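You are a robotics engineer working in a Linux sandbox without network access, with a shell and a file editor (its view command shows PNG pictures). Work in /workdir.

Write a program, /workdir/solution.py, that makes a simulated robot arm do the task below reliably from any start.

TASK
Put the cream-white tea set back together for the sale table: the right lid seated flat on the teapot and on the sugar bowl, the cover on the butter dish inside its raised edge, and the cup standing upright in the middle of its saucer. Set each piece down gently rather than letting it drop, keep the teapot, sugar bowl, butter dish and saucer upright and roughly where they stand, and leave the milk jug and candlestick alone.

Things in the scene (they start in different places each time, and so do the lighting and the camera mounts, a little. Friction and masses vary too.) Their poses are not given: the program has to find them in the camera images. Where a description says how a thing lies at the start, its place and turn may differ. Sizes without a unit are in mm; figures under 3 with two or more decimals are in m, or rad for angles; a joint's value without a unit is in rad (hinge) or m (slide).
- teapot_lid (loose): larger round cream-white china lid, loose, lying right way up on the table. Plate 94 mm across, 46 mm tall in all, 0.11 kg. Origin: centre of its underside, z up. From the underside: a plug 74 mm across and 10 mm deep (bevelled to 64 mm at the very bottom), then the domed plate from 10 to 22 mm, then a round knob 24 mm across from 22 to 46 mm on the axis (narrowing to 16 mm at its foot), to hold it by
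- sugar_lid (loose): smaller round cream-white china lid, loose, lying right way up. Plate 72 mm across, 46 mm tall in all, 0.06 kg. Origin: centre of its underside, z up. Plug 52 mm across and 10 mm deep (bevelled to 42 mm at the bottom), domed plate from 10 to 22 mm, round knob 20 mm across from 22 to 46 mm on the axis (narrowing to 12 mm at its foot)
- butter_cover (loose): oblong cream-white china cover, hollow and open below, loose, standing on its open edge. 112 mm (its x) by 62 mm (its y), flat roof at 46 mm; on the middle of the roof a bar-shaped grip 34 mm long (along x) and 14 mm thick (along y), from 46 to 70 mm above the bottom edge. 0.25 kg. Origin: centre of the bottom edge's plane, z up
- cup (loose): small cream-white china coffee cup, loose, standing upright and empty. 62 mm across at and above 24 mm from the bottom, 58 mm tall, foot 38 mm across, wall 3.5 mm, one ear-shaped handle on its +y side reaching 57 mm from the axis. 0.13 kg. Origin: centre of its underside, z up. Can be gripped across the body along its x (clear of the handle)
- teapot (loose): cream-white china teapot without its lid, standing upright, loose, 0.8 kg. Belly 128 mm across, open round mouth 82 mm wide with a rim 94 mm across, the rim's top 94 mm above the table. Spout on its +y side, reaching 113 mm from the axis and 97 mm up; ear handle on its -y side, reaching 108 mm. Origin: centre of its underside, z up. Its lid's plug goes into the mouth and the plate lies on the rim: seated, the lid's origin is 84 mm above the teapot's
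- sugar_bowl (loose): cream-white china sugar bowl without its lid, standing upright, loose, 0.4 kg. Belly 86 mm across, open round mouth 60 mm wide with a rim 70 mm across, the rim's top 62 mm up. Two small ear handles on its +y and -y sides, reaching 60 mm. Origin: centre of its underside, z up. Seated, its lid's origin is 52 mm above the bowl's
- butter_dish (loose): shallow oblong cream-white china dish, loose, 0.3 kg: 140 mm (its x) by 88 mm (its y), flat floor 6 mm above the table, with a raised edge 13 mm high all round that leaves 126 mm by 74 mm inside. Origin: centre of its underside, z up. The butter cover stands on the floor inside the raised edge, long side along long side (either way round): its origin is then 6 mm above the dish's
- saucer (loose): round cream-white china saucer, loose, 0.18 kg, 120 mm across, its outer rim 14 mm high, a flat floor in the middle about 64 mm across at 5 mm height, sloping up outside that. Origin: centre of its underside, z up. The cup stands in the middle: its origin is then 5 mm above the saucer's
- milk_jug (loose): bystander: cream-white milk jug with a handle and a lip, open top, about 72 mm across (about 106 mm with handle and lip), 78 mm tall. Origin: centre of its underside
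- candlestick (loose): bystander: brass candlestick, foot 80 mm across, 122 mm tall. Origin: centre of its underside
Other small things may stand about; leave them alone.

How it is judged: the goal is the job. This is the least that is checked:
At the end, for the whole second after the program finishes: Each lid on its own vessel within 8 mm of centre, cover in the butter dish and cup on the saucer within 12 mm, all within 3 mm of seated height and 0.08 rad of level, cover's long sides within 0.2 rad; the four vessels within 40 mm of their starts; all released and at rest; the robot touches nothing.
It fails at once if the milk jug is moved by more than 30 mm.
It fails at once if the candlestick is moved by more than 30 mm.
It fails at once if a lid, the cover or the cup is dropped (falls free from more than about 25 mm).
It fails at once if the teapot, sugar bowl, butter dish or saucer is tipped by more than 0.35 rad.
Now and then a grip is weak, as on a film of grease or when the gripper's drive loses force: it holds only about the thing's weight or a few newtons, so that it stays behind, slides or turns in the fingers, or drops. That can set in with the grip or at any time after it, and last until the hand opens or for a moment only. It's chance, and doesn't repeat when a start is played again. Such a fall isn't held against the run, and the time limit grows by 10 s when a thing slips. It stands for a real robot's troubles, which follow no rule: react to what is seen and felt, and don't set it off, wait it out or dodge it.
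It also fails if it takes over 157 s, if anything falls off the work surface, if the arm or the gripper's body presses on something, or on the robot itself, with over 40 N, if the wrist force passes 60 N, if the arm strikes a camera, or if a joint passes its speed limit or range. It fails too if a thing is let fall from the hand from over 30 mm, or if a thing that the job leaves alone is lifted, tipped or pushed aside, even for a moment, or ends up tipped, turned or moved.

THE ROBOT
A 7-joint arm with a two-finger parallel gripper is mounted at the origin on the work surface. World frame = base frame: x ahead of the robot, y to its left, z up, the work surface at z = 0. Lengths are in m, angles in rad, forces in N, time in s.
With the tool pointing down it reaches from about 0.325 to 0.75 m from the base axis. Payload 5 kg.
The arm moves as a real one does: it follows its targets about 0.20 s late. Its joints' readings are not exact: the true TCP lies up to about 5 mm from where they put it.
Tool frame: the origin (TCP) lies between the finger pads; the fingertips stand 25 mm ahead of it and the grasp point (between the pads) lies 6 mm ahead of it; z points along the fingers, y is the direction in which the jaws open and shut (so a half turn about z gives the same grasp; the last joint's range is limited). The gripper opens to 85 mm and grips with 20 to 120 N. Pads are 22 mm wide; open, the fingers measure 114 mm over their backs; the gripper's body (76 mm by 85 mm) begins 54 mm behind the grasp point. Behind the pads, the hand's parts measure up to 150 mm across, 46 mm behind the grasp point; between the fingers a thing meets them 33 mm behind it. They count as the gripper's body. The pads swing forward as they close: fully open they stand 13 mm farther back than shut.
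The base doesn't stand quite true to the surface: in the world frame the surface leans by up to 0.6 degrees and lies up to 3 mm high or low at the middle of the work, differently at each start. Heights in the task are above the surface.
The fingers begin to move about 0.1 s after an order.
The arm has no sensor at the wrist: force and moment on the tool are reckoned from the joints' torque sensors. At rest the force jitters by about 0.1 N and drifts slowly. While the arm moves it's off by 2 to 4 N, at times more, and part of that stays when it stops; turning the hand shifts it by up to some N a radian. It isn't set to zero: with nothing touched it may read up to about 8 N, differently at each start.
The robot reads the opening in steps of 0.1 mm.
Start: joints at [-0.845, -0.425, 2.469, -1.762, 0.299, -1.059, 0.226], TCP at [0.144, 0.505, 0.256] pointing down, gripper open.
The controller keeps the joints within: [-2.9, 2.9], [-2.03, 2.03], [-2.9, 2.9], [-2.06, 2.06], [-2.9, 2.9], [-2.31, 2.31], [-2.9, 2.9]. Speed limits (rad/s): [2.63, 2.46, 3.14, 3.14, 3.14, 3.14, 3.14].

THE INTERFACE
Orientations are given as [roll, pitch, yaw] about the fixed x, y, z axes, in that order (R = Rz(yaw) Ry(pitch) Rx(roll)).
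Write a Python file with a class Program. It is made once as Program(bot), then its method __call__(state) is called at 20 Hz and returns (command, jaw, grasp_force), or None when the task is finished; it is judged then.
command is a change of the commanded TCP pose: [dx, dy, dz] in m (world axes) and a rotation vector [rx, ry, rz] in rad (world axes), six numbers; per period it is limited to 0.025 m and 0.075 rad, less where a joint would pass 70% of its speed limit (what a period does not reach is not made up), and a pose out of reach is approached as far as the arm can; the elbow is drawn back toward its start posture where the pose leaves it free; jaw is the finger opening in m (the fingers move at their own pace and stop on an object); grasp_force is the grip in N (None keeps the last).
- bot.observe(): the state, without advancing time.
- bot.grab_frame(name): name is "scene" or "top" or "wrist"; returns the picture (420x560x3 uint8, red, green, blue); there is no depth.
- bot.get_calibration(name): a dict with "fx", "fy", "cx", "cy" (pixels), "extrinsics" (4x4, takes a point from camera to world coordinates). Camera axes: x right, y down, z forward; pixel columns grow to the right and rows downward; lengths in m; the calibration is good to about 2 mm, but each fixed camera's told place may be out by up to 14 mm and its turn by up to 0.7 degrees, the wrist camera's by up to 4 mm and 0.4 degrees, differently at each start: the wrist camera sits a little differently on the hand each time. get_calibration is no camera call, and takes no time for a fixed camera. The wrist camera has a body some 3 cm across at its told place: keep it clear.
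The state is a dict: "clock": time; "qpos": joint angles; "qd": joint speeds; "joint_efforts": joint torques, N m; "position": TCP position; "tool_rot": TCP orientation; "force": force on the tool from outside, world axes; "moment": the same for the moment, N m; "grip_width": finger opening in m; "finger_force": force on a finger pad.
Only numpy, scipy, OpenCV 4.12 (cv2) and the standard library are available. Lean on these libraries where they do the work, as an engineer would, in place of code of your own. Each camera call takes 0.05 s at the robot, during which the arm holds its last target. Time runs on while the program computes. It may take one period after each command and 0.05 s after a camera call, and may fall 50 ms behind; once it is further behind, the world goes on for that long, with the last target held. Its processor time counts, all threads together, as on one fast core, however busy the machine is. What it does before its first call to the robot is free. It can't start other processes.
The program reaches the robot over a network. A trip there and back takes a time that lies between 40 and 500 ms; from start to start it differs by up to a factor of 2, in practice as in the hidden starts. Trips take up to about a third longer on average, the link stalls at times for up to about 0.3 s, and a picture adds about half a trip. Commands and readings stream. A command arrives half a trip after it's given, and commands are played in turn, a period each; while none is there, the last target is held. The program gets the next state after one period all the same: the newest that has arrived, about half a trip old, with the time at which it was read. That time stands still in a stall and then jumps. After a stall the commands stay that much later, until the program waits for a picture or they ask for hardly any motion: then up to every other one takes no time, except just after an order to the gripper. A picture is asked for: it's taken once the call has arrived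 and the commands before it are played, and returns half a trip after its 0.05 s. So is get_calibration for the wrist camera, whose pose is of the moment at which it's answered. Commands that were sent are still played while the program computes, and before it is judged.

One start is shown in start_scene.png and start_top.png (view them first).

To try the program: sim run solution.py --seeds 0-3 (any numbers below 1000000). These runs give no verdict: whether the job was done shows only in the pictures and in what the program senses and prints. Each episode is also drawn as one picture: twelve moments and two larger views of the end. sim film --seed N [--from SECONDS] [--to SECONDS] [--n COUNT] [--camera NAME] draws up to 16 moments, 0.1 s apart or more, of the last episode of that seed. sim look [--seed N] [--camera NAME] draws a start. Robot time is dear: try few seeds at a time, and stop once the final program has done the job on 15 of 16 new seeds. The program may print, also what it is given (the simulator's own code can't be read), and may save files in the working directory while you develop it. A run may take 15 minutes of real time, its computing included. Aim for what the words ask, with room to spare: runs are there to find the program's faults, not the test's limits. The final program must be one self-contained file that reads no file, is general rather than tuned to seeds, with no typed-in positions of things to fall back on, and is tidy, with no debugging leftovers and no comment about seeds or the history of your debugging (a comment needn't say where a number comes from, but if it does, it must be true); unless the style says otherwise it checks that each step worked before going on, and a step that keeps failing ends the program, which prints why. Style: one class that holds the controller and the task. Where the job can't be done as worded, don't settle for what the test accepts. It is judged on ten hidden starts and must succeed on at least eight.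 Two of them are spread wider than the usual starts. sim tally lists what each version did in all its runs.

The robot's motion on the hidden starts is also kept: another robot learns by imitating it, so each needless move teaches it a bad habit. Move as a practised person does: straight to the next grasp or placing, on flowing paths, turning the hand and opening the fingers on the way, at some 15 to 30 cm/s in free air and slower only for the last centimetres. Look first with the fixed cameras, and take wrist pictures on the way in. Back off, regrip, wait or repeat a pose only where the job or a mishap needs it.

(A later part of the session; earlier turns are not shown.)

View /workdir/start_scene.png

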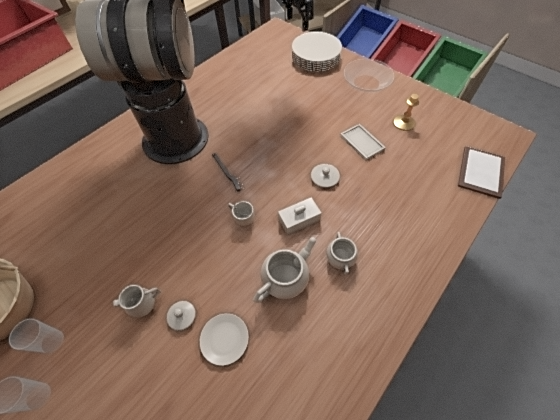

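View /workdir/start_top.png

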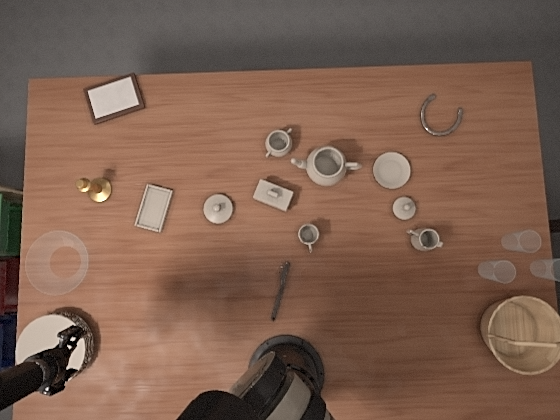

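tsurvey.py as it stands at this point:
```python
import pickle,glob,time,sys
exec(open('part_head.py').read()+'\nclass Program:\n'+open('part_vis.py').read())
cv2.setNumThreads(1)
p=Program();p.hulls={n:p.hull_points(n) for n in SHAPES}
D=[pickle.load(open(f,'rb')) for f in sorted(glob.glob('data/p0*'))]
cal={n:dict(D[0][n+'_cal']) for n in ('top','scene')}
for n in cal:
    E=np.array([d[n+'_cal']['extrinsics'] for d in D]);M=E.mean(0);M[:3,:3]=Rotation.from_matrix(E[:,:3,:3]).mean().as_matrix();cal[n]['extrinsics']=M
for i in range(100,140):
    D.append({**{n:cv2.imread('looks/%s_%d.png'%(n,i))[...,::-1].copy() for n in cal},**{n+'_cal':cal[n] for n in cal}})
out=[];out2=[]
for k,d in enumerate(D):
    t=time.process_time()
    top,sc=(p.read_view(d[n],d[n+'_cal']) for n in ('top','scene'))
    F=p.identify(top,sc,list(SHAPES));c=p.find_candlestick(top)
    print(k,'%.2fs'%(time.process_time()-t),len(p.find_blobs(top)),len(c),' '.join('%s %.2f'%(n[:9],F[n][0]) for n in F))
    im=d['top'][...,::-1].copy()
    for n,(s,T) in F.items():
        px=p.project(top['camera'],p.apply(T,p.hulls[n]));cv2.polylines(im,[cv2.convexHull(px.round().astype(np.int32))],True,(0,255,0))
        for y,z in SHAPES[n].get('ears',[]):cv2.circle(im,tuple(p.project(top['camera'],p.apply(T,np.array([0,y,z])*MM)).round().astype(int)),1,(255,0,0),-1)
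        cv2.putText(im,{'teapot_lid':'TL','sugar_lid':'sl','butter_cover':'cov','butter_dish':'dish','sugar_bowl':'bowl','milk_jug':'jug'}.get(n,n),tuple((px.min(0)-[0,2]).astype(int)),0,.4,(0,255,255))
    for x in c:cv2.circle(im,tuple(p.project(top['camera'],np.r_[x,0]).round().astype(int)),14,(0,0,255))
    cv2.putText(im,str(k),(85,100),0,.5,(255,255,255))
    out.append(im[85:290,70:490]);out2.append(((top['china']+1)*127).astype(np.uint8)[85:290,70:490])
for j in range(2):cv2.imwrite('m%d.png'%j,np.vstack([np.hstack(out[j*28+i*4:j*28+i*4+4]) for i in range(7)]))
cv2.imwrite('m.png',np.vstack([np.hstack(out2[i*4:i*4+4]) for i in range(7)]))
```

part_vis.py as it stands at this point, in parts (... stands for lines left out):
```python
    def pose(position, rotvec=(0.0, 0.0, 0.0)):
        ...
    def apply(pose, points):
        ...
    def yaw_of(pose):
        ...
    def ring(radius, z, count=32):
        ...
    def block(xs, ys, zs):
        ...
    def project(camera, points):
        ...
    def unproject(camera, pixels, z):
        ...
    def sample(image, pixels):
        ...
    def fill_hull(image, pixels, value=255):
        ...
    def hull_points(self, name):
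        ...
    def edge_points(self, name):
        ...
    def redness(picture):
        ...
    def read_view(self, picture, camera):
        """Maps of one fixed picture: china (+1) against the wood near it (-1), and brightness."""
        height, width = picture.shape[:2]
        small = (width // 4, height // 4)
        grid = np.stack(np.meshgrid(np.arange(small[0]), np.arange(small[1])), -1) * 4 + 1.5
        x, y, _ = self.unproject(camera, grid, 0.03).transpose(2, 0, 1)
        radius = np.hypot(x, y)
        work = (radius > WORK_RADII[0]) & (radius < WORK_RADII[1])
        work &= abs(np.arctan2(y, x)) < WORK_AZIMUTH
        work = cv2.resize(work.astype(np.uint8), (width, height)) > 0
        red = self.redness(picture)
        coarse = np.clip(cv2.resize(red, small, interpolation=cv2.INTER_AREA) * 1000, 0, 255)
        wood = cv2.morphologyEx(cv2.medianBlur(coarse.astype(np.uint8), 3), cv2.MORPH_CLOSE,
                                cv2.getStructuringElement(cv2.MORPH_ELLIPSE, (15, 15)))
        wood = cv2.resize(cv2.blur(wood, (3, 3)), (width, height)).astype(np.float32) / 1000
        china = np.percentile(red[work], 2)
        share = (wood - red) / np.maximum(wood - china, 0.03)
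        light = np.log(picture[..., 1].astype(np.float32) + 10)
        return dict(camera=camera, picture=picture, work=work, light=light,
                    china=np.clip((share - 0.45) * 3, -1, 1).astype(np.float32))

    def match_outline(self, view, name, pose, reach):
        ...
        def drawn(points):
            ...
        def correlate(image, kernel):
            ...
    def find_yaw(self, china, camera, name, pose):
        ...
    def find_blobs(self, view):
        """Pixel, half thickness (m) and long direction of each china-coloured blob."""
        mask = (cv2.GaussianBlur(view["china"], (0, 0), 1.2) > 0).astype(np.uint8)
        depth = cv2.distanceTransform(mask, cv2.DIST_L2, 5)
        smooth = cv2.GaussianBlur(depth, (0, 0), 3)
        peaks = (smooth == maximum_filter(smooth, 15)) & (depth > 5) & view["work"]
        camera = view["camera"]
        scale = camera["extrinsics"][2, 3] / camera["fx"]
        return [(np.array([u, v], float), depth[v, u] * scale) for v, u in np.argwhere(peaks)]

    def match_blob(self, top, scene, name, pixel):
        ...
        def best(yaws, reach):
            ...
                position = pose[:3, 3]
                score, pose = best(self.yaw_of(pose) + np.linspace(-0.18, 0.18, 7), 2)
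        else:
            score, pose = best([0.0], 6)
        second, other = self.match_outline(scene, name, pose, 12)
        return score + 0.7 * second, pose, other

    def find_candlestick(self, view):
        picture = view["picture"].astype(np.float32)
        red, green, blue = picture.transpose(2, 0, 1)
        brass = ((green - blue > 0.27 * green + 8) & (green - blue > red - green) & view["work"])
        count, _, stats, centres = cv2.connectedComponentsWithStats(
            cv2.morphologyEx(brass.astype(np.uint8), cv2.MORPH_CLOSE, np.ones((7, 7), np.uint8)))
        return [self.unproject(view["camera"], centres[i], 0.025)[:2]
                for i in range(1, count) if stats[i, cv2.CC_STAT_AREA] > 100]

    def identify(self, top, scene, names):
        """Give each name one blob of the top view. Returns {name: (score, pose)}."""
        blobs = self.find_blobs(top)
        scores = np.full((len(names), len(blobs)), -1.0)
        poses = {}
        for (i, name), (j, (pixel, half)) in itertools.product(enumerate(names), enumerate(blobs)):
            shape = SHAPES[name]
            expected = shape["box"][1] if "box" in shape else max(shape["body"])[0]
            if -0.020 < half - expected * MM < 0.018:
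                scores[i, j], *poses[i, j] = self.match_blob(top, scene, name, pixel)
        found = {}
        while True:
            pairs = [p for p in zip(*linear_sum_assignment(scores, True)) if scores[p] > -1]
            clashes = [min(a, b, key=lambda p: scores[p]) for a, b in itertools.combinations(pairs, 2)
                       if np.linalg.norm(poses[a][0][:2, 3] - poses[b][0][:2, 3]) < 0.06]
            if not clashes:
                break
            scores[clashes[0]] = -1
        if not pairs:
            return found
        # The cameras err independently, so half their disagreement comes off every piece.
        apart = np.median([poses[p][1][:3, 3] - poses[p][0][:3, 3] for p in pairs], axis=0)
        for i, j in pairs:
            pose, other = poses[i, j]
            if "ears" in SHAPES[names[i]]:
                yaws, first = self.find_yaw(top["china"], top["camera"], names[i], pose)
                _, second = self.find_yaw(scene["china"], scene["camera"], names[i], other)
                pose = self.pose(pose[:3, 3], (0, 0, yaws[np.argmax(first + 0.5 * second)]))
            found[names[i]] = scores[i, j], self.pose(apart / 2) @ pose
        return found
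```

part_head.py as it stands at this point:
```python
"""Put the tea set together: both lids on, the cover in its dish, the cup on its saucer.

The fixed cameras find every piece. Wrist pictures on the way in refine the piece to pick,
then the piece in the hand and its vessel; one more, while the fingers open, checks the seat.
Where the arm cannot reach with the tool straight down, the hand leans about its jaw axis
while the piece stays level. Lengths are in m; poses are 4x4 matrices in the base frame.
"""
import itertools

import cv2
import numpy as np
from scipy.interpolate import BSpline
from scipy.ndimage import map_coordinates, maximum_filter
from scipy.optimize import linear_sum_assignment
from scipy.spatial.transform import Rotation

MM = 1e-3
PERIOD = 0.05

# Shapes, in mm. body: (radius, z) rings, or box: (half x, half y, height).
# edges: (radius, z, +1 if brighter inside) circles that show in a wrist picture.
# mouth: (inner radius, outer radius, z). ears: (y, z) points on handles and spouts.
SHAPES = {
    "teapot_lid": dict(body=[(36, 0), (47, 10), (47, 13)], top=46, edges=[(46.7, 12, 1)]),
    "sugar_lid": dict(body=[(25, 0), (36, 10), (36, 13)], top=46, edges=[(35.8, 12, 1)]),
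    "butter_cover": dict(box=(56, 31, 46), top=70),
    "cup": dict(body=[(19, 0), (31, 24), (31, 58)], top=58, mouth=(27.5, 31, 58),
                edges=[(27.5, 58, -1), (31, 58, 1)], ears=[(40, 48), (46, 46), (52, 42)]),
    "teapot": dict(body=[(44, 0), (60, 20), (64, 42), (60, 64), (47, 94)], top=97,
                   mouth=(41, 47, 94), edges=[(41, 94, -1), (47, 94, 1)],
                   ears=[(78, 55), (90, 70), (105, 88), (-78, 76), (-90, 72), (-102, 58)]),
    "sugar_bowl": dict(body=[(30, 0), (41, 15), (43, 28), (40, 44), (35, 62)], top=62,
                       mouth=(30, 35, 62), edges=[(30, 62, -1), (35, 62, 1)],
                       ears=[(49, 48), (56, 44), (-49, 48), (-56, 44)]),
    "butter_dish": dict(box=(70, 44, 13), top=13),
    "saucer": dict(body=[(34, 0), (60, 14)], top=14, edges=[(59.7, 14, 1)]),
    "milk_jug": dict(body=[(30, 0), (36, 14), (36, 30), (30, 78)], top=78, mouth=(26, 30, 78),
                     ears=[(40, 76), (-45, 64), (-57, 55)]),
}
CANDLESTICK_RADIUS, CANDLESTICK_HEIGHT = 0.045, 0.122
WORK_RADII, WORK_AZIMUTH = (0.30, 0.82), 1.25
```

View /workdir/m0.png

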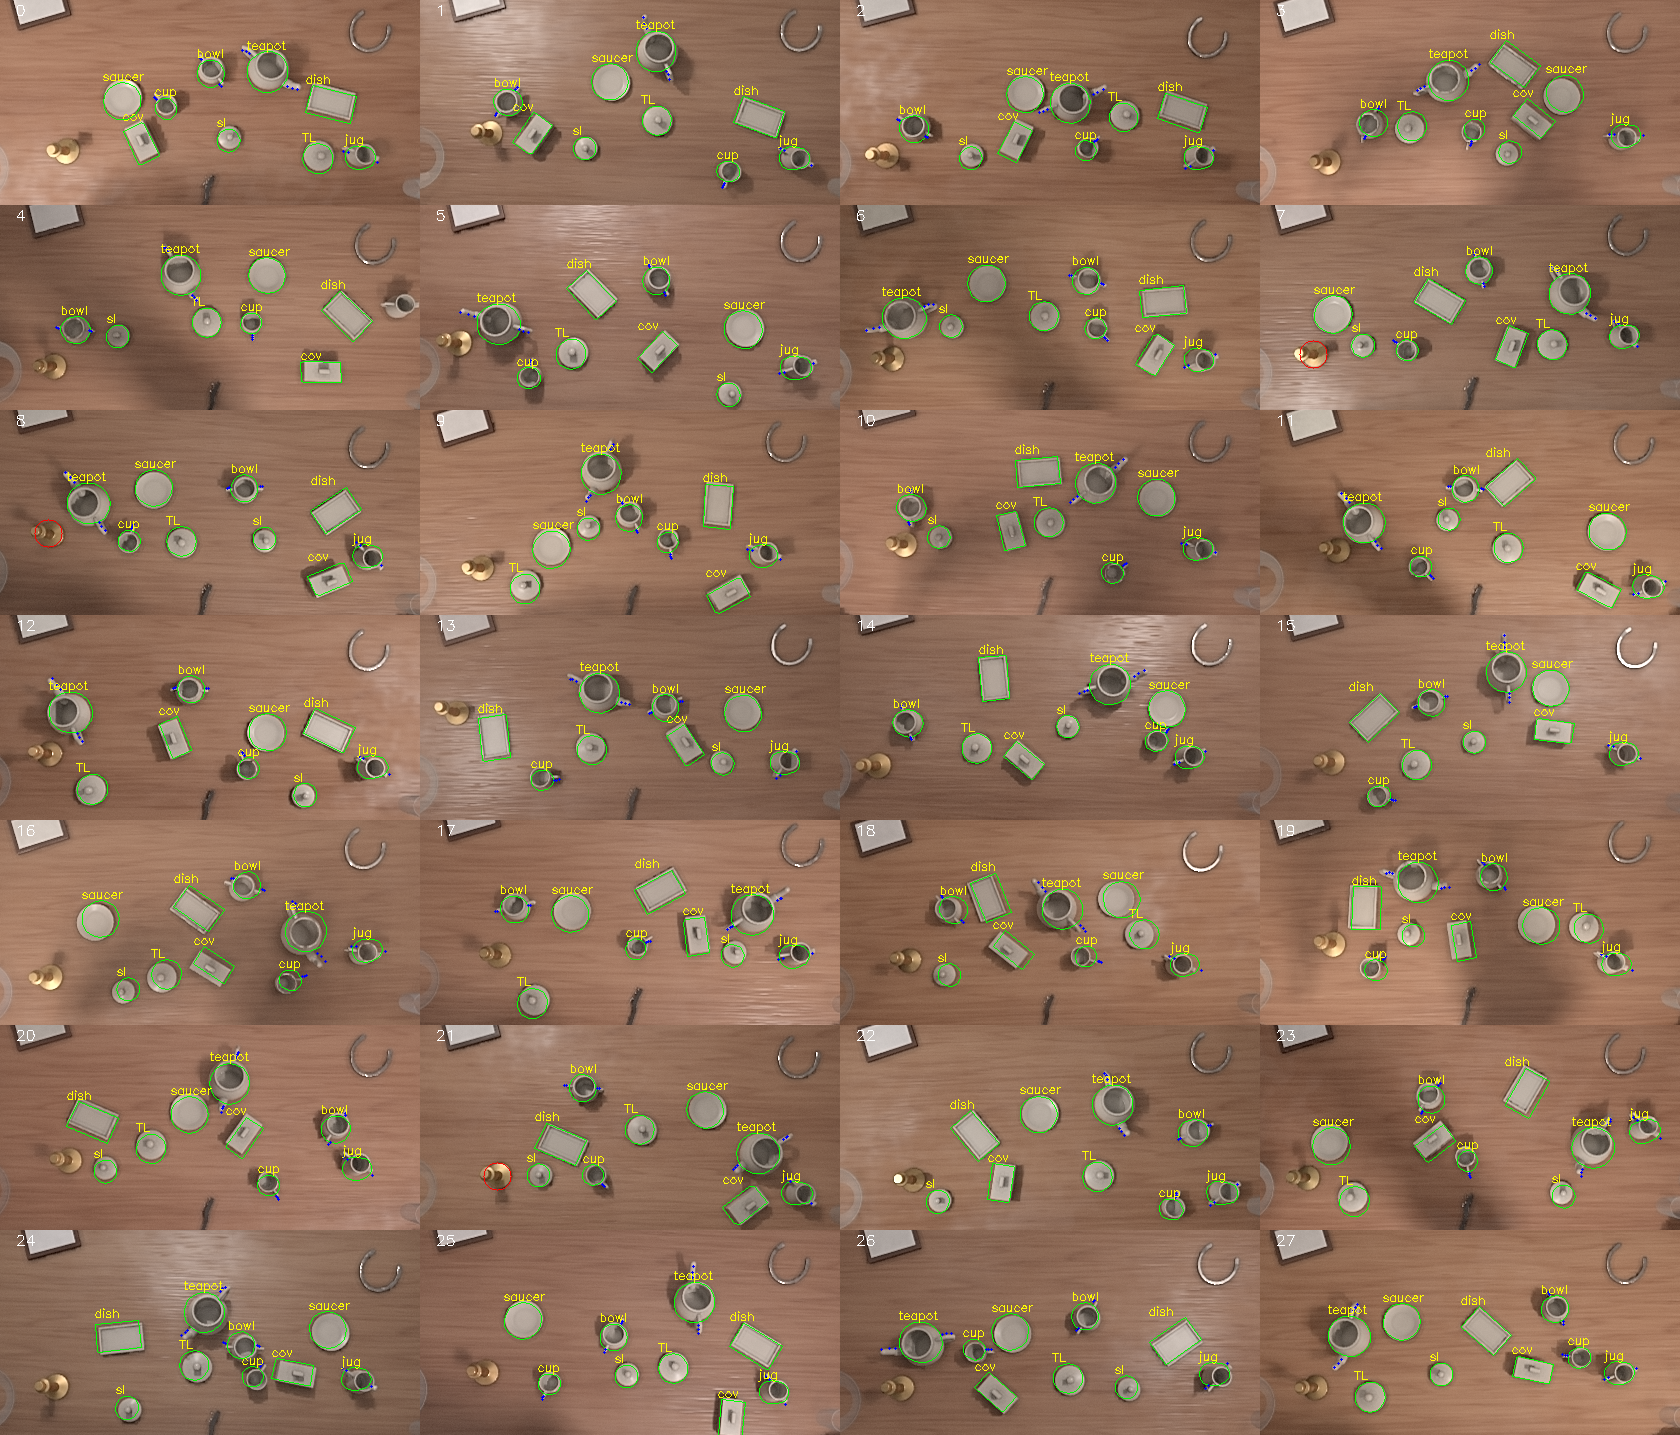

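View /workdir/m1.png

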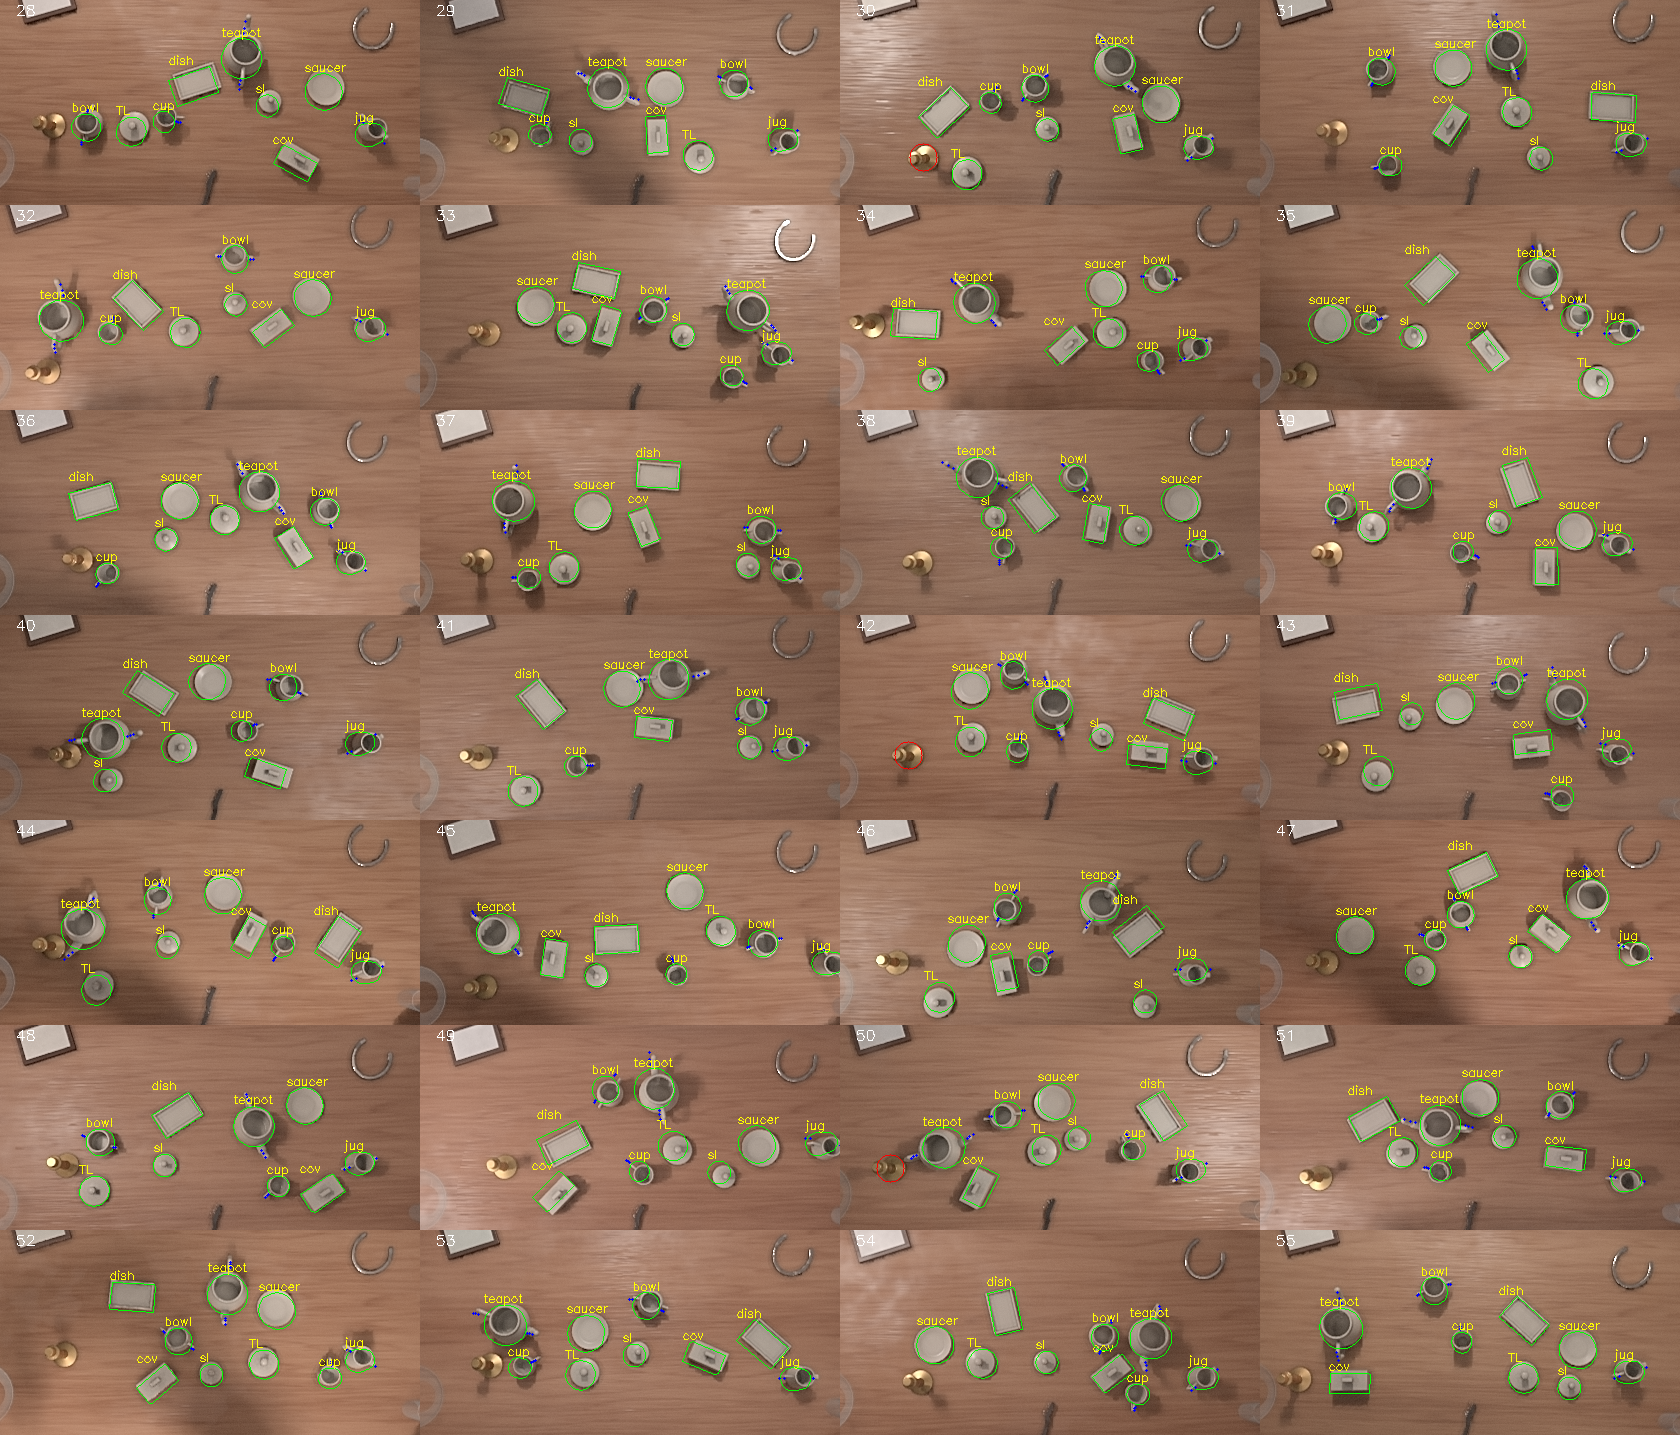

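```bash
cd /workdir; python3 - <<'E'
s=open('part_vis.py').read()
a=s.index('    def find_candlestick');b=s.index('    def identify')
s=s[:a]+'''    def find_candlestick(self, view):
        """The middle of the yellowest patch, or None if nothing looks like brass."""
        red, green, blue = view["picture"].astype(np.float32).transpose(2, 0, 1)
        yellow = np.clip((green - blue - 0.7 * (red - green)) / (green + 20) - 0.05, 0, 0.1)
        yellow = cv2.GaussianBlur(yellow, (0, 0), 7) * view["work"]
        _, best, _, at = cv2.minMaxLoc(yellow)
        return self.unproject(view["camera"], at, 0.02)[:2] if best > 0.008 else None

'''+s[b:]
s=s.replace("work &= abs(np.arctan2(y, x)) < WORK_AZIMUTH","work &= (abs(np.arctan2(y, x)) < WORK_AZIMUTH) & (x < WORK_DEPTH)")
s=s.replace('Pixel, half thickness (m) and long direction of each','Pixel and half thickness (m) of each')
open('part_vis.py','w').write(s)
s=open('part_head.py').read()
s=s.replace("WORK_RADII, WORK_AZIMUTH = (0.30, 0.82), 1.25","WORK_RADII, WORK_AZIMUTH, WORK_DEPTH = (0.28, 0.90), 1.25, 0.84")
open('part_head.py','w').write(s)
s=open('tsurvey.py').read()
s=s.replace("c=p.find_candlestick(top)","c=p.find_candlestick(top);c=[] if c is None else [c]")
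open('tsurvey.py','w').write(s)
E
cat > part_wrist.py <<'E'

    # ------------------------------------------------------------------ wrist camera

    def wrist_camera(self, tool):
        return dict(self.lens, extrinsics=tool @ self.mount)

    @staticmethod
    def tip_depth(width):
        """How far the fingertips stand ahead of the TCP; the pads swing back as they open."""
        return np.interp(width, (0, 0.02, 0.045, 0.062, 0.085), (25, 24.5, 22, 19, 12)) * MM

    def hand_mask(self, width, held=None):
        """True on the wrist picture's pixels that neither the hand nor a held piece covers."""
        camera = self.wrist_camera(np.eye(4))
        half, tip = width / 2 / MM, self.tip_depth(width) / MM
        parts = [self.block((-40, 38), (-45, 45), (-75, -70))]
        for s in (-1, 1):
            parts.append(self.block((-13, 12.5), (s * (half - 1.5), s * (half + 9)), (tip - 40, tip + 1)))
            parts.append(self.block((-15, 15), (s * (half - 2), s * (half + 16)), (-60, tip - 20)))
            parts.append(self.block((-15, 15), (s * half, s * 80), (-60, tip - 42)))
        if held:
            name, grip = held
            parts.append(self.apply(grip, self.hulls[name] * 1.04))
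        mask = np.full((420, 560), 255, np.uint8)
        for points in parts:
            self.fill_hull(mask, self.project(camera, points), 0)
        mask[:4] = mask[-4:] = mask[:, :4] = mask[:, -4:] = 0
        return mask > 0

    @staticmethod
    def look_up(image, pixels):
        """Nearest-pixel values; points outside the picture read its border."""
        at = np.clip(np.round(pixels).astype(int), 0, (image.shape[1] - 1, image.shape[0] - 1))
        return image[at[..., 1], at[..., 0]]

    @staticmethod
    def whiteness(picture):
        red, green, blue = picture.astype(np.float32).transpose(2, 0, 1)
        return np.log(np.maximum(green + 0.6 * blue - 0.7 * red, 0) + 25)

    def outline_in(self, camera, pose, edges):
        """Pixels of the edge points and their unit normals in the picture."""
        points, normals = edges[:2]
        pixels = self.project(camera, self.apply(pose, points))
        along = edges[2] if len(edges) > 2 else np.cross((0, 0, 1), normals)
        tangent = self.project(camera, self.apply(pose, points + along * MM)) - pixels
        outward = self.project(camera, self.apply(pose, points + normals * MM)) - pixels
        across = tangent[:, ::-1] * (1, -1)
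        across *= np.sign((across * outward).sum(1, keepdims=True))
        return pixels, across / (np.linalg.norm(across, axis=1, keepdims=True) + 1e-9)

    def search_outline(self, image, camera, mask, edges, poses, reach):
        """Of these poses, each slid sideways by up to reach (m), the one most on the edges."""
        smooth = cv2.GaussianBlur(cv2.pyrDown(image), (0, 0), 1.1)
        slope = np.dstack([cv2.Sobel(smooth, -1, *order) for order in ((1, 0), (0, 1))])
        slope *= (mask[::2, ::2] / (np.linalg.norm(slope, axis=2) + 0.15))[..., None]
        slope = slope[..., 0] - 1j * slope[..., 1]
        best = (-np.inf, poses[0])
        for pose in poses:
            pixels, across = (a[::2] for a in self.outline_in(camera, pose, edges))
            middle = self.apply(pose, edges[0].mean(0))
            distance = np.linalg.norm(middle - camera["extrinsics"][:3, 3])
            steps = int(reach * camera["fx"] / distance / 2) + 1
            pad = np.pad(slope, 2 * steps + 1)
            corners = np.clip(np.round(pixels / 2).astype(int) + steps + 1, 0,
                              np.array(pad.shape[::-1]) - 2 * steps - 1)
            windows = np.lib.stride_tricks.sliding_window_view(pad, (2 * steps + 1,) * 2)
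            weights = -(across[:, 0] + 1j * across[:, 1]).astype(np.complex64)
            score = np.tensordot(weights, windows[corners[:, 1], corners[:, 0]], 1).real
            _, top, _, at = cv2.minMaxLoc(np.ascontiguousarray(score))
            if top > best[0]:
                pixel = self.project(camera, middle) + (np.array(at) - steps) * 2
                best = top, self.pose(self.unproject(camera, pixel, middle[2]) - middle) @ pose
        return best[1]

    def fit_outline(self, image, camera, mask, edges, pose, spread, windows=(7, 5, 3, 3)):
        """Robust fit of a pose to the picture's edges.

        spread says how far the pose may be out along and about its own axes. Returns the pose,
        the share of visible edge points that agree with it, and the share that is visible.
        """
        image = cv2.GaussianBlur(image, (0, 0), 0.8)
        spread, state = np.array(spread), np.zeros(6)

        def posed(x):
            return pose @ self.pose(x[:3] * spread[:3], x[3:] * spread[3:])

        for window in windows:
            pixels, across = self.outline_in(camera, posed(state), edges)
            seen = self.look_up(mask, pixels)
            if seen.sum() < 10:
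                return pose, 0.0, 0.0
            points, pixels, across = edges[0][seen], pixels[seen], across[seen]
            offsets = np.arange(-window - 1, window + 1.1, 0.5)
            profile = self.sample(image, pixels[:, None] + offsets[:, None] * across[:, None])
            fall, offsets = profile[:, :-2] - profile[:, 2:], offsets[1:-1]
            peak = np.argmax((fall * (1 - 0.5 * (offsets / window) ** 2))[:, 1:-1], 1) + 1
            left, strength, right = (fall[np.arange(len(peak)), peak + k] for k in (-1, 0, 1))
            bend = np.maximum(2 * strength - left - right, 1e-6)
            error = offsets[peak] + np.clip((right - left) / bend / 4, -0.5, 0.5)
            jacobian = np.stack([((self.project(camera, self.apply(posed(state + d), points)) - pixels)
                                  * across).sum(1) * 100 for d in np.eye(6) / 100], 1)
            trust, step = np.clip(strength / 0.05, 0, 1), np.zeros(6)
            for scale in (window / 2, window / 3, window / 4, window / 4):
                weight = trust / (1 + ((error - jacobian @ step) / scale) ** 2) ** 2
                step = np.linalg.solve(jacobian.T * weight @ jacobian + np.eye(6),
                                       jacobian.T * weight @ error - state)
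            state += step
        agree = (abs(error - jacobian @ step) < 1.3) & (strength > 0.02)
        return posed(state), agree.mean(), seen.mean()

    def calibrate_mount(self, picture, width):
        """Correct the wrist camera's told place from where it sees the pads' dark inner faces."""
        half, tip = width / 2, self.tip_depth(width)
        points, normals, along = [], [], []
        for s in (-1, 1):
            for x in np.linspace(-0.007, 0.008, 14):
                points.append((x, s * half, tip)), normals.append((0, 0, -1)), along.append((1, 0, 0))
            for z in np.linspace(tip - 0.026, tip - 0.006, 14):
                points.append((-0.011, s * half, z)), normals.append((1, 0, 0)), along.append((0, 0, 1))
        edges = tuple(np.array(a, float) for a in (points, normals, along))
        image = np.log(picture[..., 0].astype(np.float32) + 25)
        camera, everywhere = self.wrist_camera(np.eye(4)), np.ones(image.shape, bool)
        guesses = [self.pose((0, 0, z)) for z in (-0.003, 0, 0.003)]
        hand = self.search_outline(image, camera, everywhere, edges, guesses, 0.006)
        hand, agree, _ = self.fit_outline(image, camera, everywhere, edges, hand,
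                                          (0.003, 0.003, 0.003, 0.003, 0.003, 0.003))
        if agree > 0.7:
            self.mount = np.linalg.inv(hand) @ self.mount
        return hand, agree
E
cat > twrist.py <<'E'
import pickle,glob,time,sys
exec(open('part_head.py').read()+'\nclass Program:\n'+open('part_vis.py').read()+open('part_wrist.py').read())
np.set_printoptions(precision=2,suppress=True,linewidth=170)
cv2.setNumThreads(1)
p=Program();p.hulls={n:p.hull_points(n) for n in SHAPES}
def tool(st):
    T=np.eye(4);T[:3,:3]=Rotation.from_euler('xyz',st['tool_rot']).as_matrix();T[:3,3]=st['position'];return T
def init(d):
    p.lens=d['wrist_cal'];p.mount=np.linalg.inv(tool(d['st']))@p.lens['extrinsics']
    return p.calibrate_mount(d['wrist'],d['st']['grip_width'])
H=[]
for f in sorted(glob.glob('data/p0*')):
    d=pickle.load(open(f,'rb'));h,a=init(d);H.append(np.r_[h[:3,3]*1e3,Rotation.from_matrix(h[:3,:3]).as_rotvec()*1e3]);print(H[-1],a)
print('mean',np.mean(H,0),np.std(H,0))
out=[]
for f in sorted(glob.glob('data/p1*')):
    d=pickle.load(open(f,'rb'));print(init(d)[0][:3,3]*1e3)
    top,sc=(p.read_view(d[n],d[n+'_cal']) for n in ('top','scene'));F=p.identify(top,sc,list(SHAPES))
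    for n,(s,T) in F.items():
        if n=='milk_jug':continue
        E=p.edge_points(n)
        for k,pc in enumerate(d['pics']):
            if pc['tag']!='rest':continue
            cam=p.wrist_camera(tool(pc['st']));m=p.hand_mask(pc['st']['grip_width'])
            if p.look_up(m,p.outline_in(cam,T,E)[0]).mean()<0.3:continue
            t=time.process_time();im=p.whiteness(pc['im'])
            G=[T@p.pose((0,0,z),(0,0,y)) for z in (-.007,0,.007) for y in ((-.12,-.06,0,.06,.12) if 'box' in SHAPES[n] else (0,))]
            T1=p.search_outline(im,cam,m,E,G,0.03)
            T2,a,v=p.fit_outline(im,cam,m,E,T1,(.005,.005,.005,.006,.006,.05 if 'box' in SHAPES[n] else 1e-6));t=time.process_time()-t
            print('%-13s'%n,k,T2[:3,3]*1e3,(T2-T)[:3,3]*1e3,'yaw %.3f %.3f agree %.2f vis %.2f t %.3f'%(p.yaw_of(T),p.yaw_of(T2),a,v,t))
            o=pc.setdefault('o',(pc['im'][...,::-1]*(0.6+0.4*m[...,None])).astype(np.uint8))
            for u in p.outline_in(cam,T2,E)[0]:cv2.circle(o,tuple((u*16).astype(int)),12,(0,255,0),-1,shift=4)
    out+=[pc.get('o',pc['im']) for pc in d['pics'] if pc['tag']=='rest']
cv2.imwrite('m.png',np.vstack([np.hstack(out[i*3:i*3+3]) for i in range(3)]))
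E
OMP_NUM_THREADS=1 python3 tsurvey.py | awk '{printf "%s ",$4}'; OMP_NUM_THREADS=1 python3 twrist.py
```

View /workdir/m.png

View /workdir/m1.png

```text
1 1 1 1 1 1 1 1 1 1 1 1 1 1 1 1 1 1 1 1 1 1 1 1 1 0 1 1 1 1 1 1 0 1 1 1 1 1 1 1 1 1 1 1 1 1 1 1 1 1 1 1 1 1 1 1 [-2.22  0.93 -1.67  3.   -0.11 -2.86] 0.9642857142857143
[ 0.27 -0.09 -2.5  -0.01 -0.02  0.12] 0.9821428571428571
[-3.12  0.34 -0.25 -2.44  0.17  2.58] 0.9821428571428571
[-1.64 -2.99 -1.43  1.35  0.04 -1.28] 1.0
[ 0.88 -0.16  2.34  2.4  -0.1  -2.83] 0.9464285714285714
[-0.02 -1.33 -1.84  0.18  0.08 -0.21] 0.9821428571428571
[-0.03  0.9  -3.57  2.23 -0.1  -2.2 ] 0.9821428571428571
[ 2.71  0.58  0.88 -0.52 -0.07  1.17] 0.9464285714285714
[-1.   -1.75 -1.8  -2.31  0.04  2.84] 0.9821428571428571
[-0.33  1.22 -1.34  0.06 -0.13  0.46] 0.9464285714285714
[-2.32 -2.8   1.03  1.41 -0.05 -1.74] 0.9821428571428571
[-3.06  0.75  0.41 -1.05  0.25  0.96] 0.9821428571428571
[ 1.38 -0.5  -3.3  -1.35 -0.05  1.76] 0.9821428571428571
[-0.36  1.76 -2.38 -1.9   0.09  1.78] 0.9821428571428571
[-1.77  0.62 -1.34 -0.4   0.12  0.65] 0.9821428571428571
[ 0.49 -3.85 -3.05  0.08 -0.09  0.36] 1.0
mean [-0.63 -0.4  -1.24  0.05  0.    0.1 ] [1.59 1.62 1.64 1.62 0.11 1.76]
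[-2.22  0.93 -1.67]
teapot_lid    15 [ 398.53 -345.66    3.1 ] [ 1.88 -1.29  3.1 ] yaw -0.000 -0.000 agree 1.00 vis 1.00 t 0.019
teapot_lid    17 [ 397.89 -346.99    3.03] [ 1.24 -2.62  3.03] yaw -0.000 0.000 agree 1.00 vis 0.71 t 0.018
sugar_lid     9 [455.38 -69.71   5.41] [-1.17 -4.64  5.41] yaw -0.000 -0.000 agree 1.00 vis 1.00 t 0.018
butter_cover  1 [444.31 197.73   2.24] [ -5.72 -10.94   2.24] yaw 0.453 0.462 agree 1.00 vis 1.00 t 0.023
cup           1 [553.23 120.13  -0.02] [-3.3  -8.52 -0.02] yaw -0.785 -0.785 agree 0.98 vis 0.69 t 0.008
cup           5 [552.38 122.82   0.86] [-4.16 -5.84  0.86] yaw -0.785 -0.785 agree 0.92 vis 0.66 t 0.018
teapot        11 [ 665.93 -192.96   -1.  ] [-3.38 -3.17 -1.  ] yaw 2.443 2.443 agree 0.65 vis 0.69 t 0.019
sugar_bowl    7 [666.71 -14.68   0.57] [-3.2  -3.24  0.57] yaw -0.960 -0.960 agree 0.90 vis 1.00 t 0.019
butter_dish   13 [ 570.49 -394.48   -1.13] [ 1.4   0.84 -1.13] yaw 1.298 1.308 agree 1.00 vis 1.00 t 0.018
saucer        1 [582.76 263.73   2.72] [-5.21 -9.32  2.72] yaw -0.000 0.000 agree 1.00 vis 0.38 t 0.013
saucer        3 [582.86 263.8    2.55] [-5.1  -9.25  2.55] yaw -0.000 0.000 agree 1.00 vis 0.92 t 0.014
saucer        5 [582.48 265.93   3.03] [-5.49 -7.12  3.03] yaw -0.000 -0.000 agree 1.00 vis 0.73 t 0.014
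[-1.64 -2.99 -1.43]
teapot_lid    1 [492.51 190.42   1.17] [ -0.79 -12.85   1.17] yaw -0.000 0.000 agree 1.00 vis 0.57 t 0.015
teapot_lid    3 [492.8  190.27   1.94] [ -0.51 -13.01   1.94] yaw -0.000 0.000 agree 1.00 vis 0.94 t 0.011
sugar_lid     7 [ 403.44 -116.15    3.91] [-1.05 -6.96  3.91] yaw -0.000 -0.000 agree 1.00 vis 0.76 t 0.012
sugar_lid     11 [ 403.61 -119.19    4.23] [ -0.87 -10.     4.23] yaw -0.000 0.000 agree 1.00 vis 0.76 t 0.013
butter_cover  11 [ 504.19 -198.94   -2.39] [ -5.26 -12.01  -2.39] yaw 0.845 0.857 agree 0.99 vis 0.91 t 0.021
butter_cover  13 [ 504.02 -196.33   -2.26] [-5.43 -9.4  -2.26] yaw 0.845 0.850 agree 1.00 vis 1.00 t 0.021
cup           7 [472.39  -5.48  -2.86] [-3.51 -8.38 -2.86] yaw 1.309 1.309 agree 0.99 vis 1.00 t 0.012
cup           11 [472.58  -7.57  -4.3 ] [ -3.32 -10.48  -4.3 ] yaw 1.309 1.309 agree 0.99 vis 0.75 t 0.012
teapot        5 [635.74  71.01  -3.49] [  1.53 -10.68  -3.49] yaw -2.793 -2.793 agree 0.68 vis 0.79 t 0.013
sugar_bowl    1 [504.96 311.72  -2.72] [  0.42 -10.66  -2.72] yaw -2.007 -2.007 agree 0.93 vis 1.00 t 0.012
sugar_bowl    3 [505.68 312.39  -2.13] [ 1.15 -9.99 -2.13] yaw -2.007 -2.007 agree 0.75 vis 0.50 t 0.011
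butter_dish   9 [ 690.14 -147.05   -5.56] [ -2.33 -11.13  -5.56] yaw 0.905 0.896 agree 1.00 vis 0.94 t 0.021
butter_dish   13 [ 690.38 -146.56   -0.02] [ -2.09 -10.64  -0.02] yaw 0.905 0.897 agree 1.00 vis 0.40 t 0.018
butter_dish   15 [ 689.36 -149.73    0.01] [ -3.11 -13.81   0.01] yaw 0.905 0.902 agree 0.87 vis 0.43 t 0.017
saucer        9 [ 583.85 -304.89   -5.49] [ -5.28 -13.19  -5.49] yaw -0.000 -0.000 agree 1.00 vis 0.27 t 0.011
saucer        13 [ 584.98 -302.78   -4.2 ] [ -4.15 -11.09  -4.2 ] yaw -0.000 0.000 agree 1.00 vis 0.62 t 0.011
saucer        15 [ 585.67 -300.66   -4.11] [-3.46 -8.96 -4.11] yaw -0.000 -0.000 agree 1.00 vis 0.96 t 0.011
saucer        17 [ 588.01 -299.76   -2.05] [-1.12 -8.07 -2.05] yaw -0.000 -0.000 agree 1.00 vis 0.62 t 0.012
```

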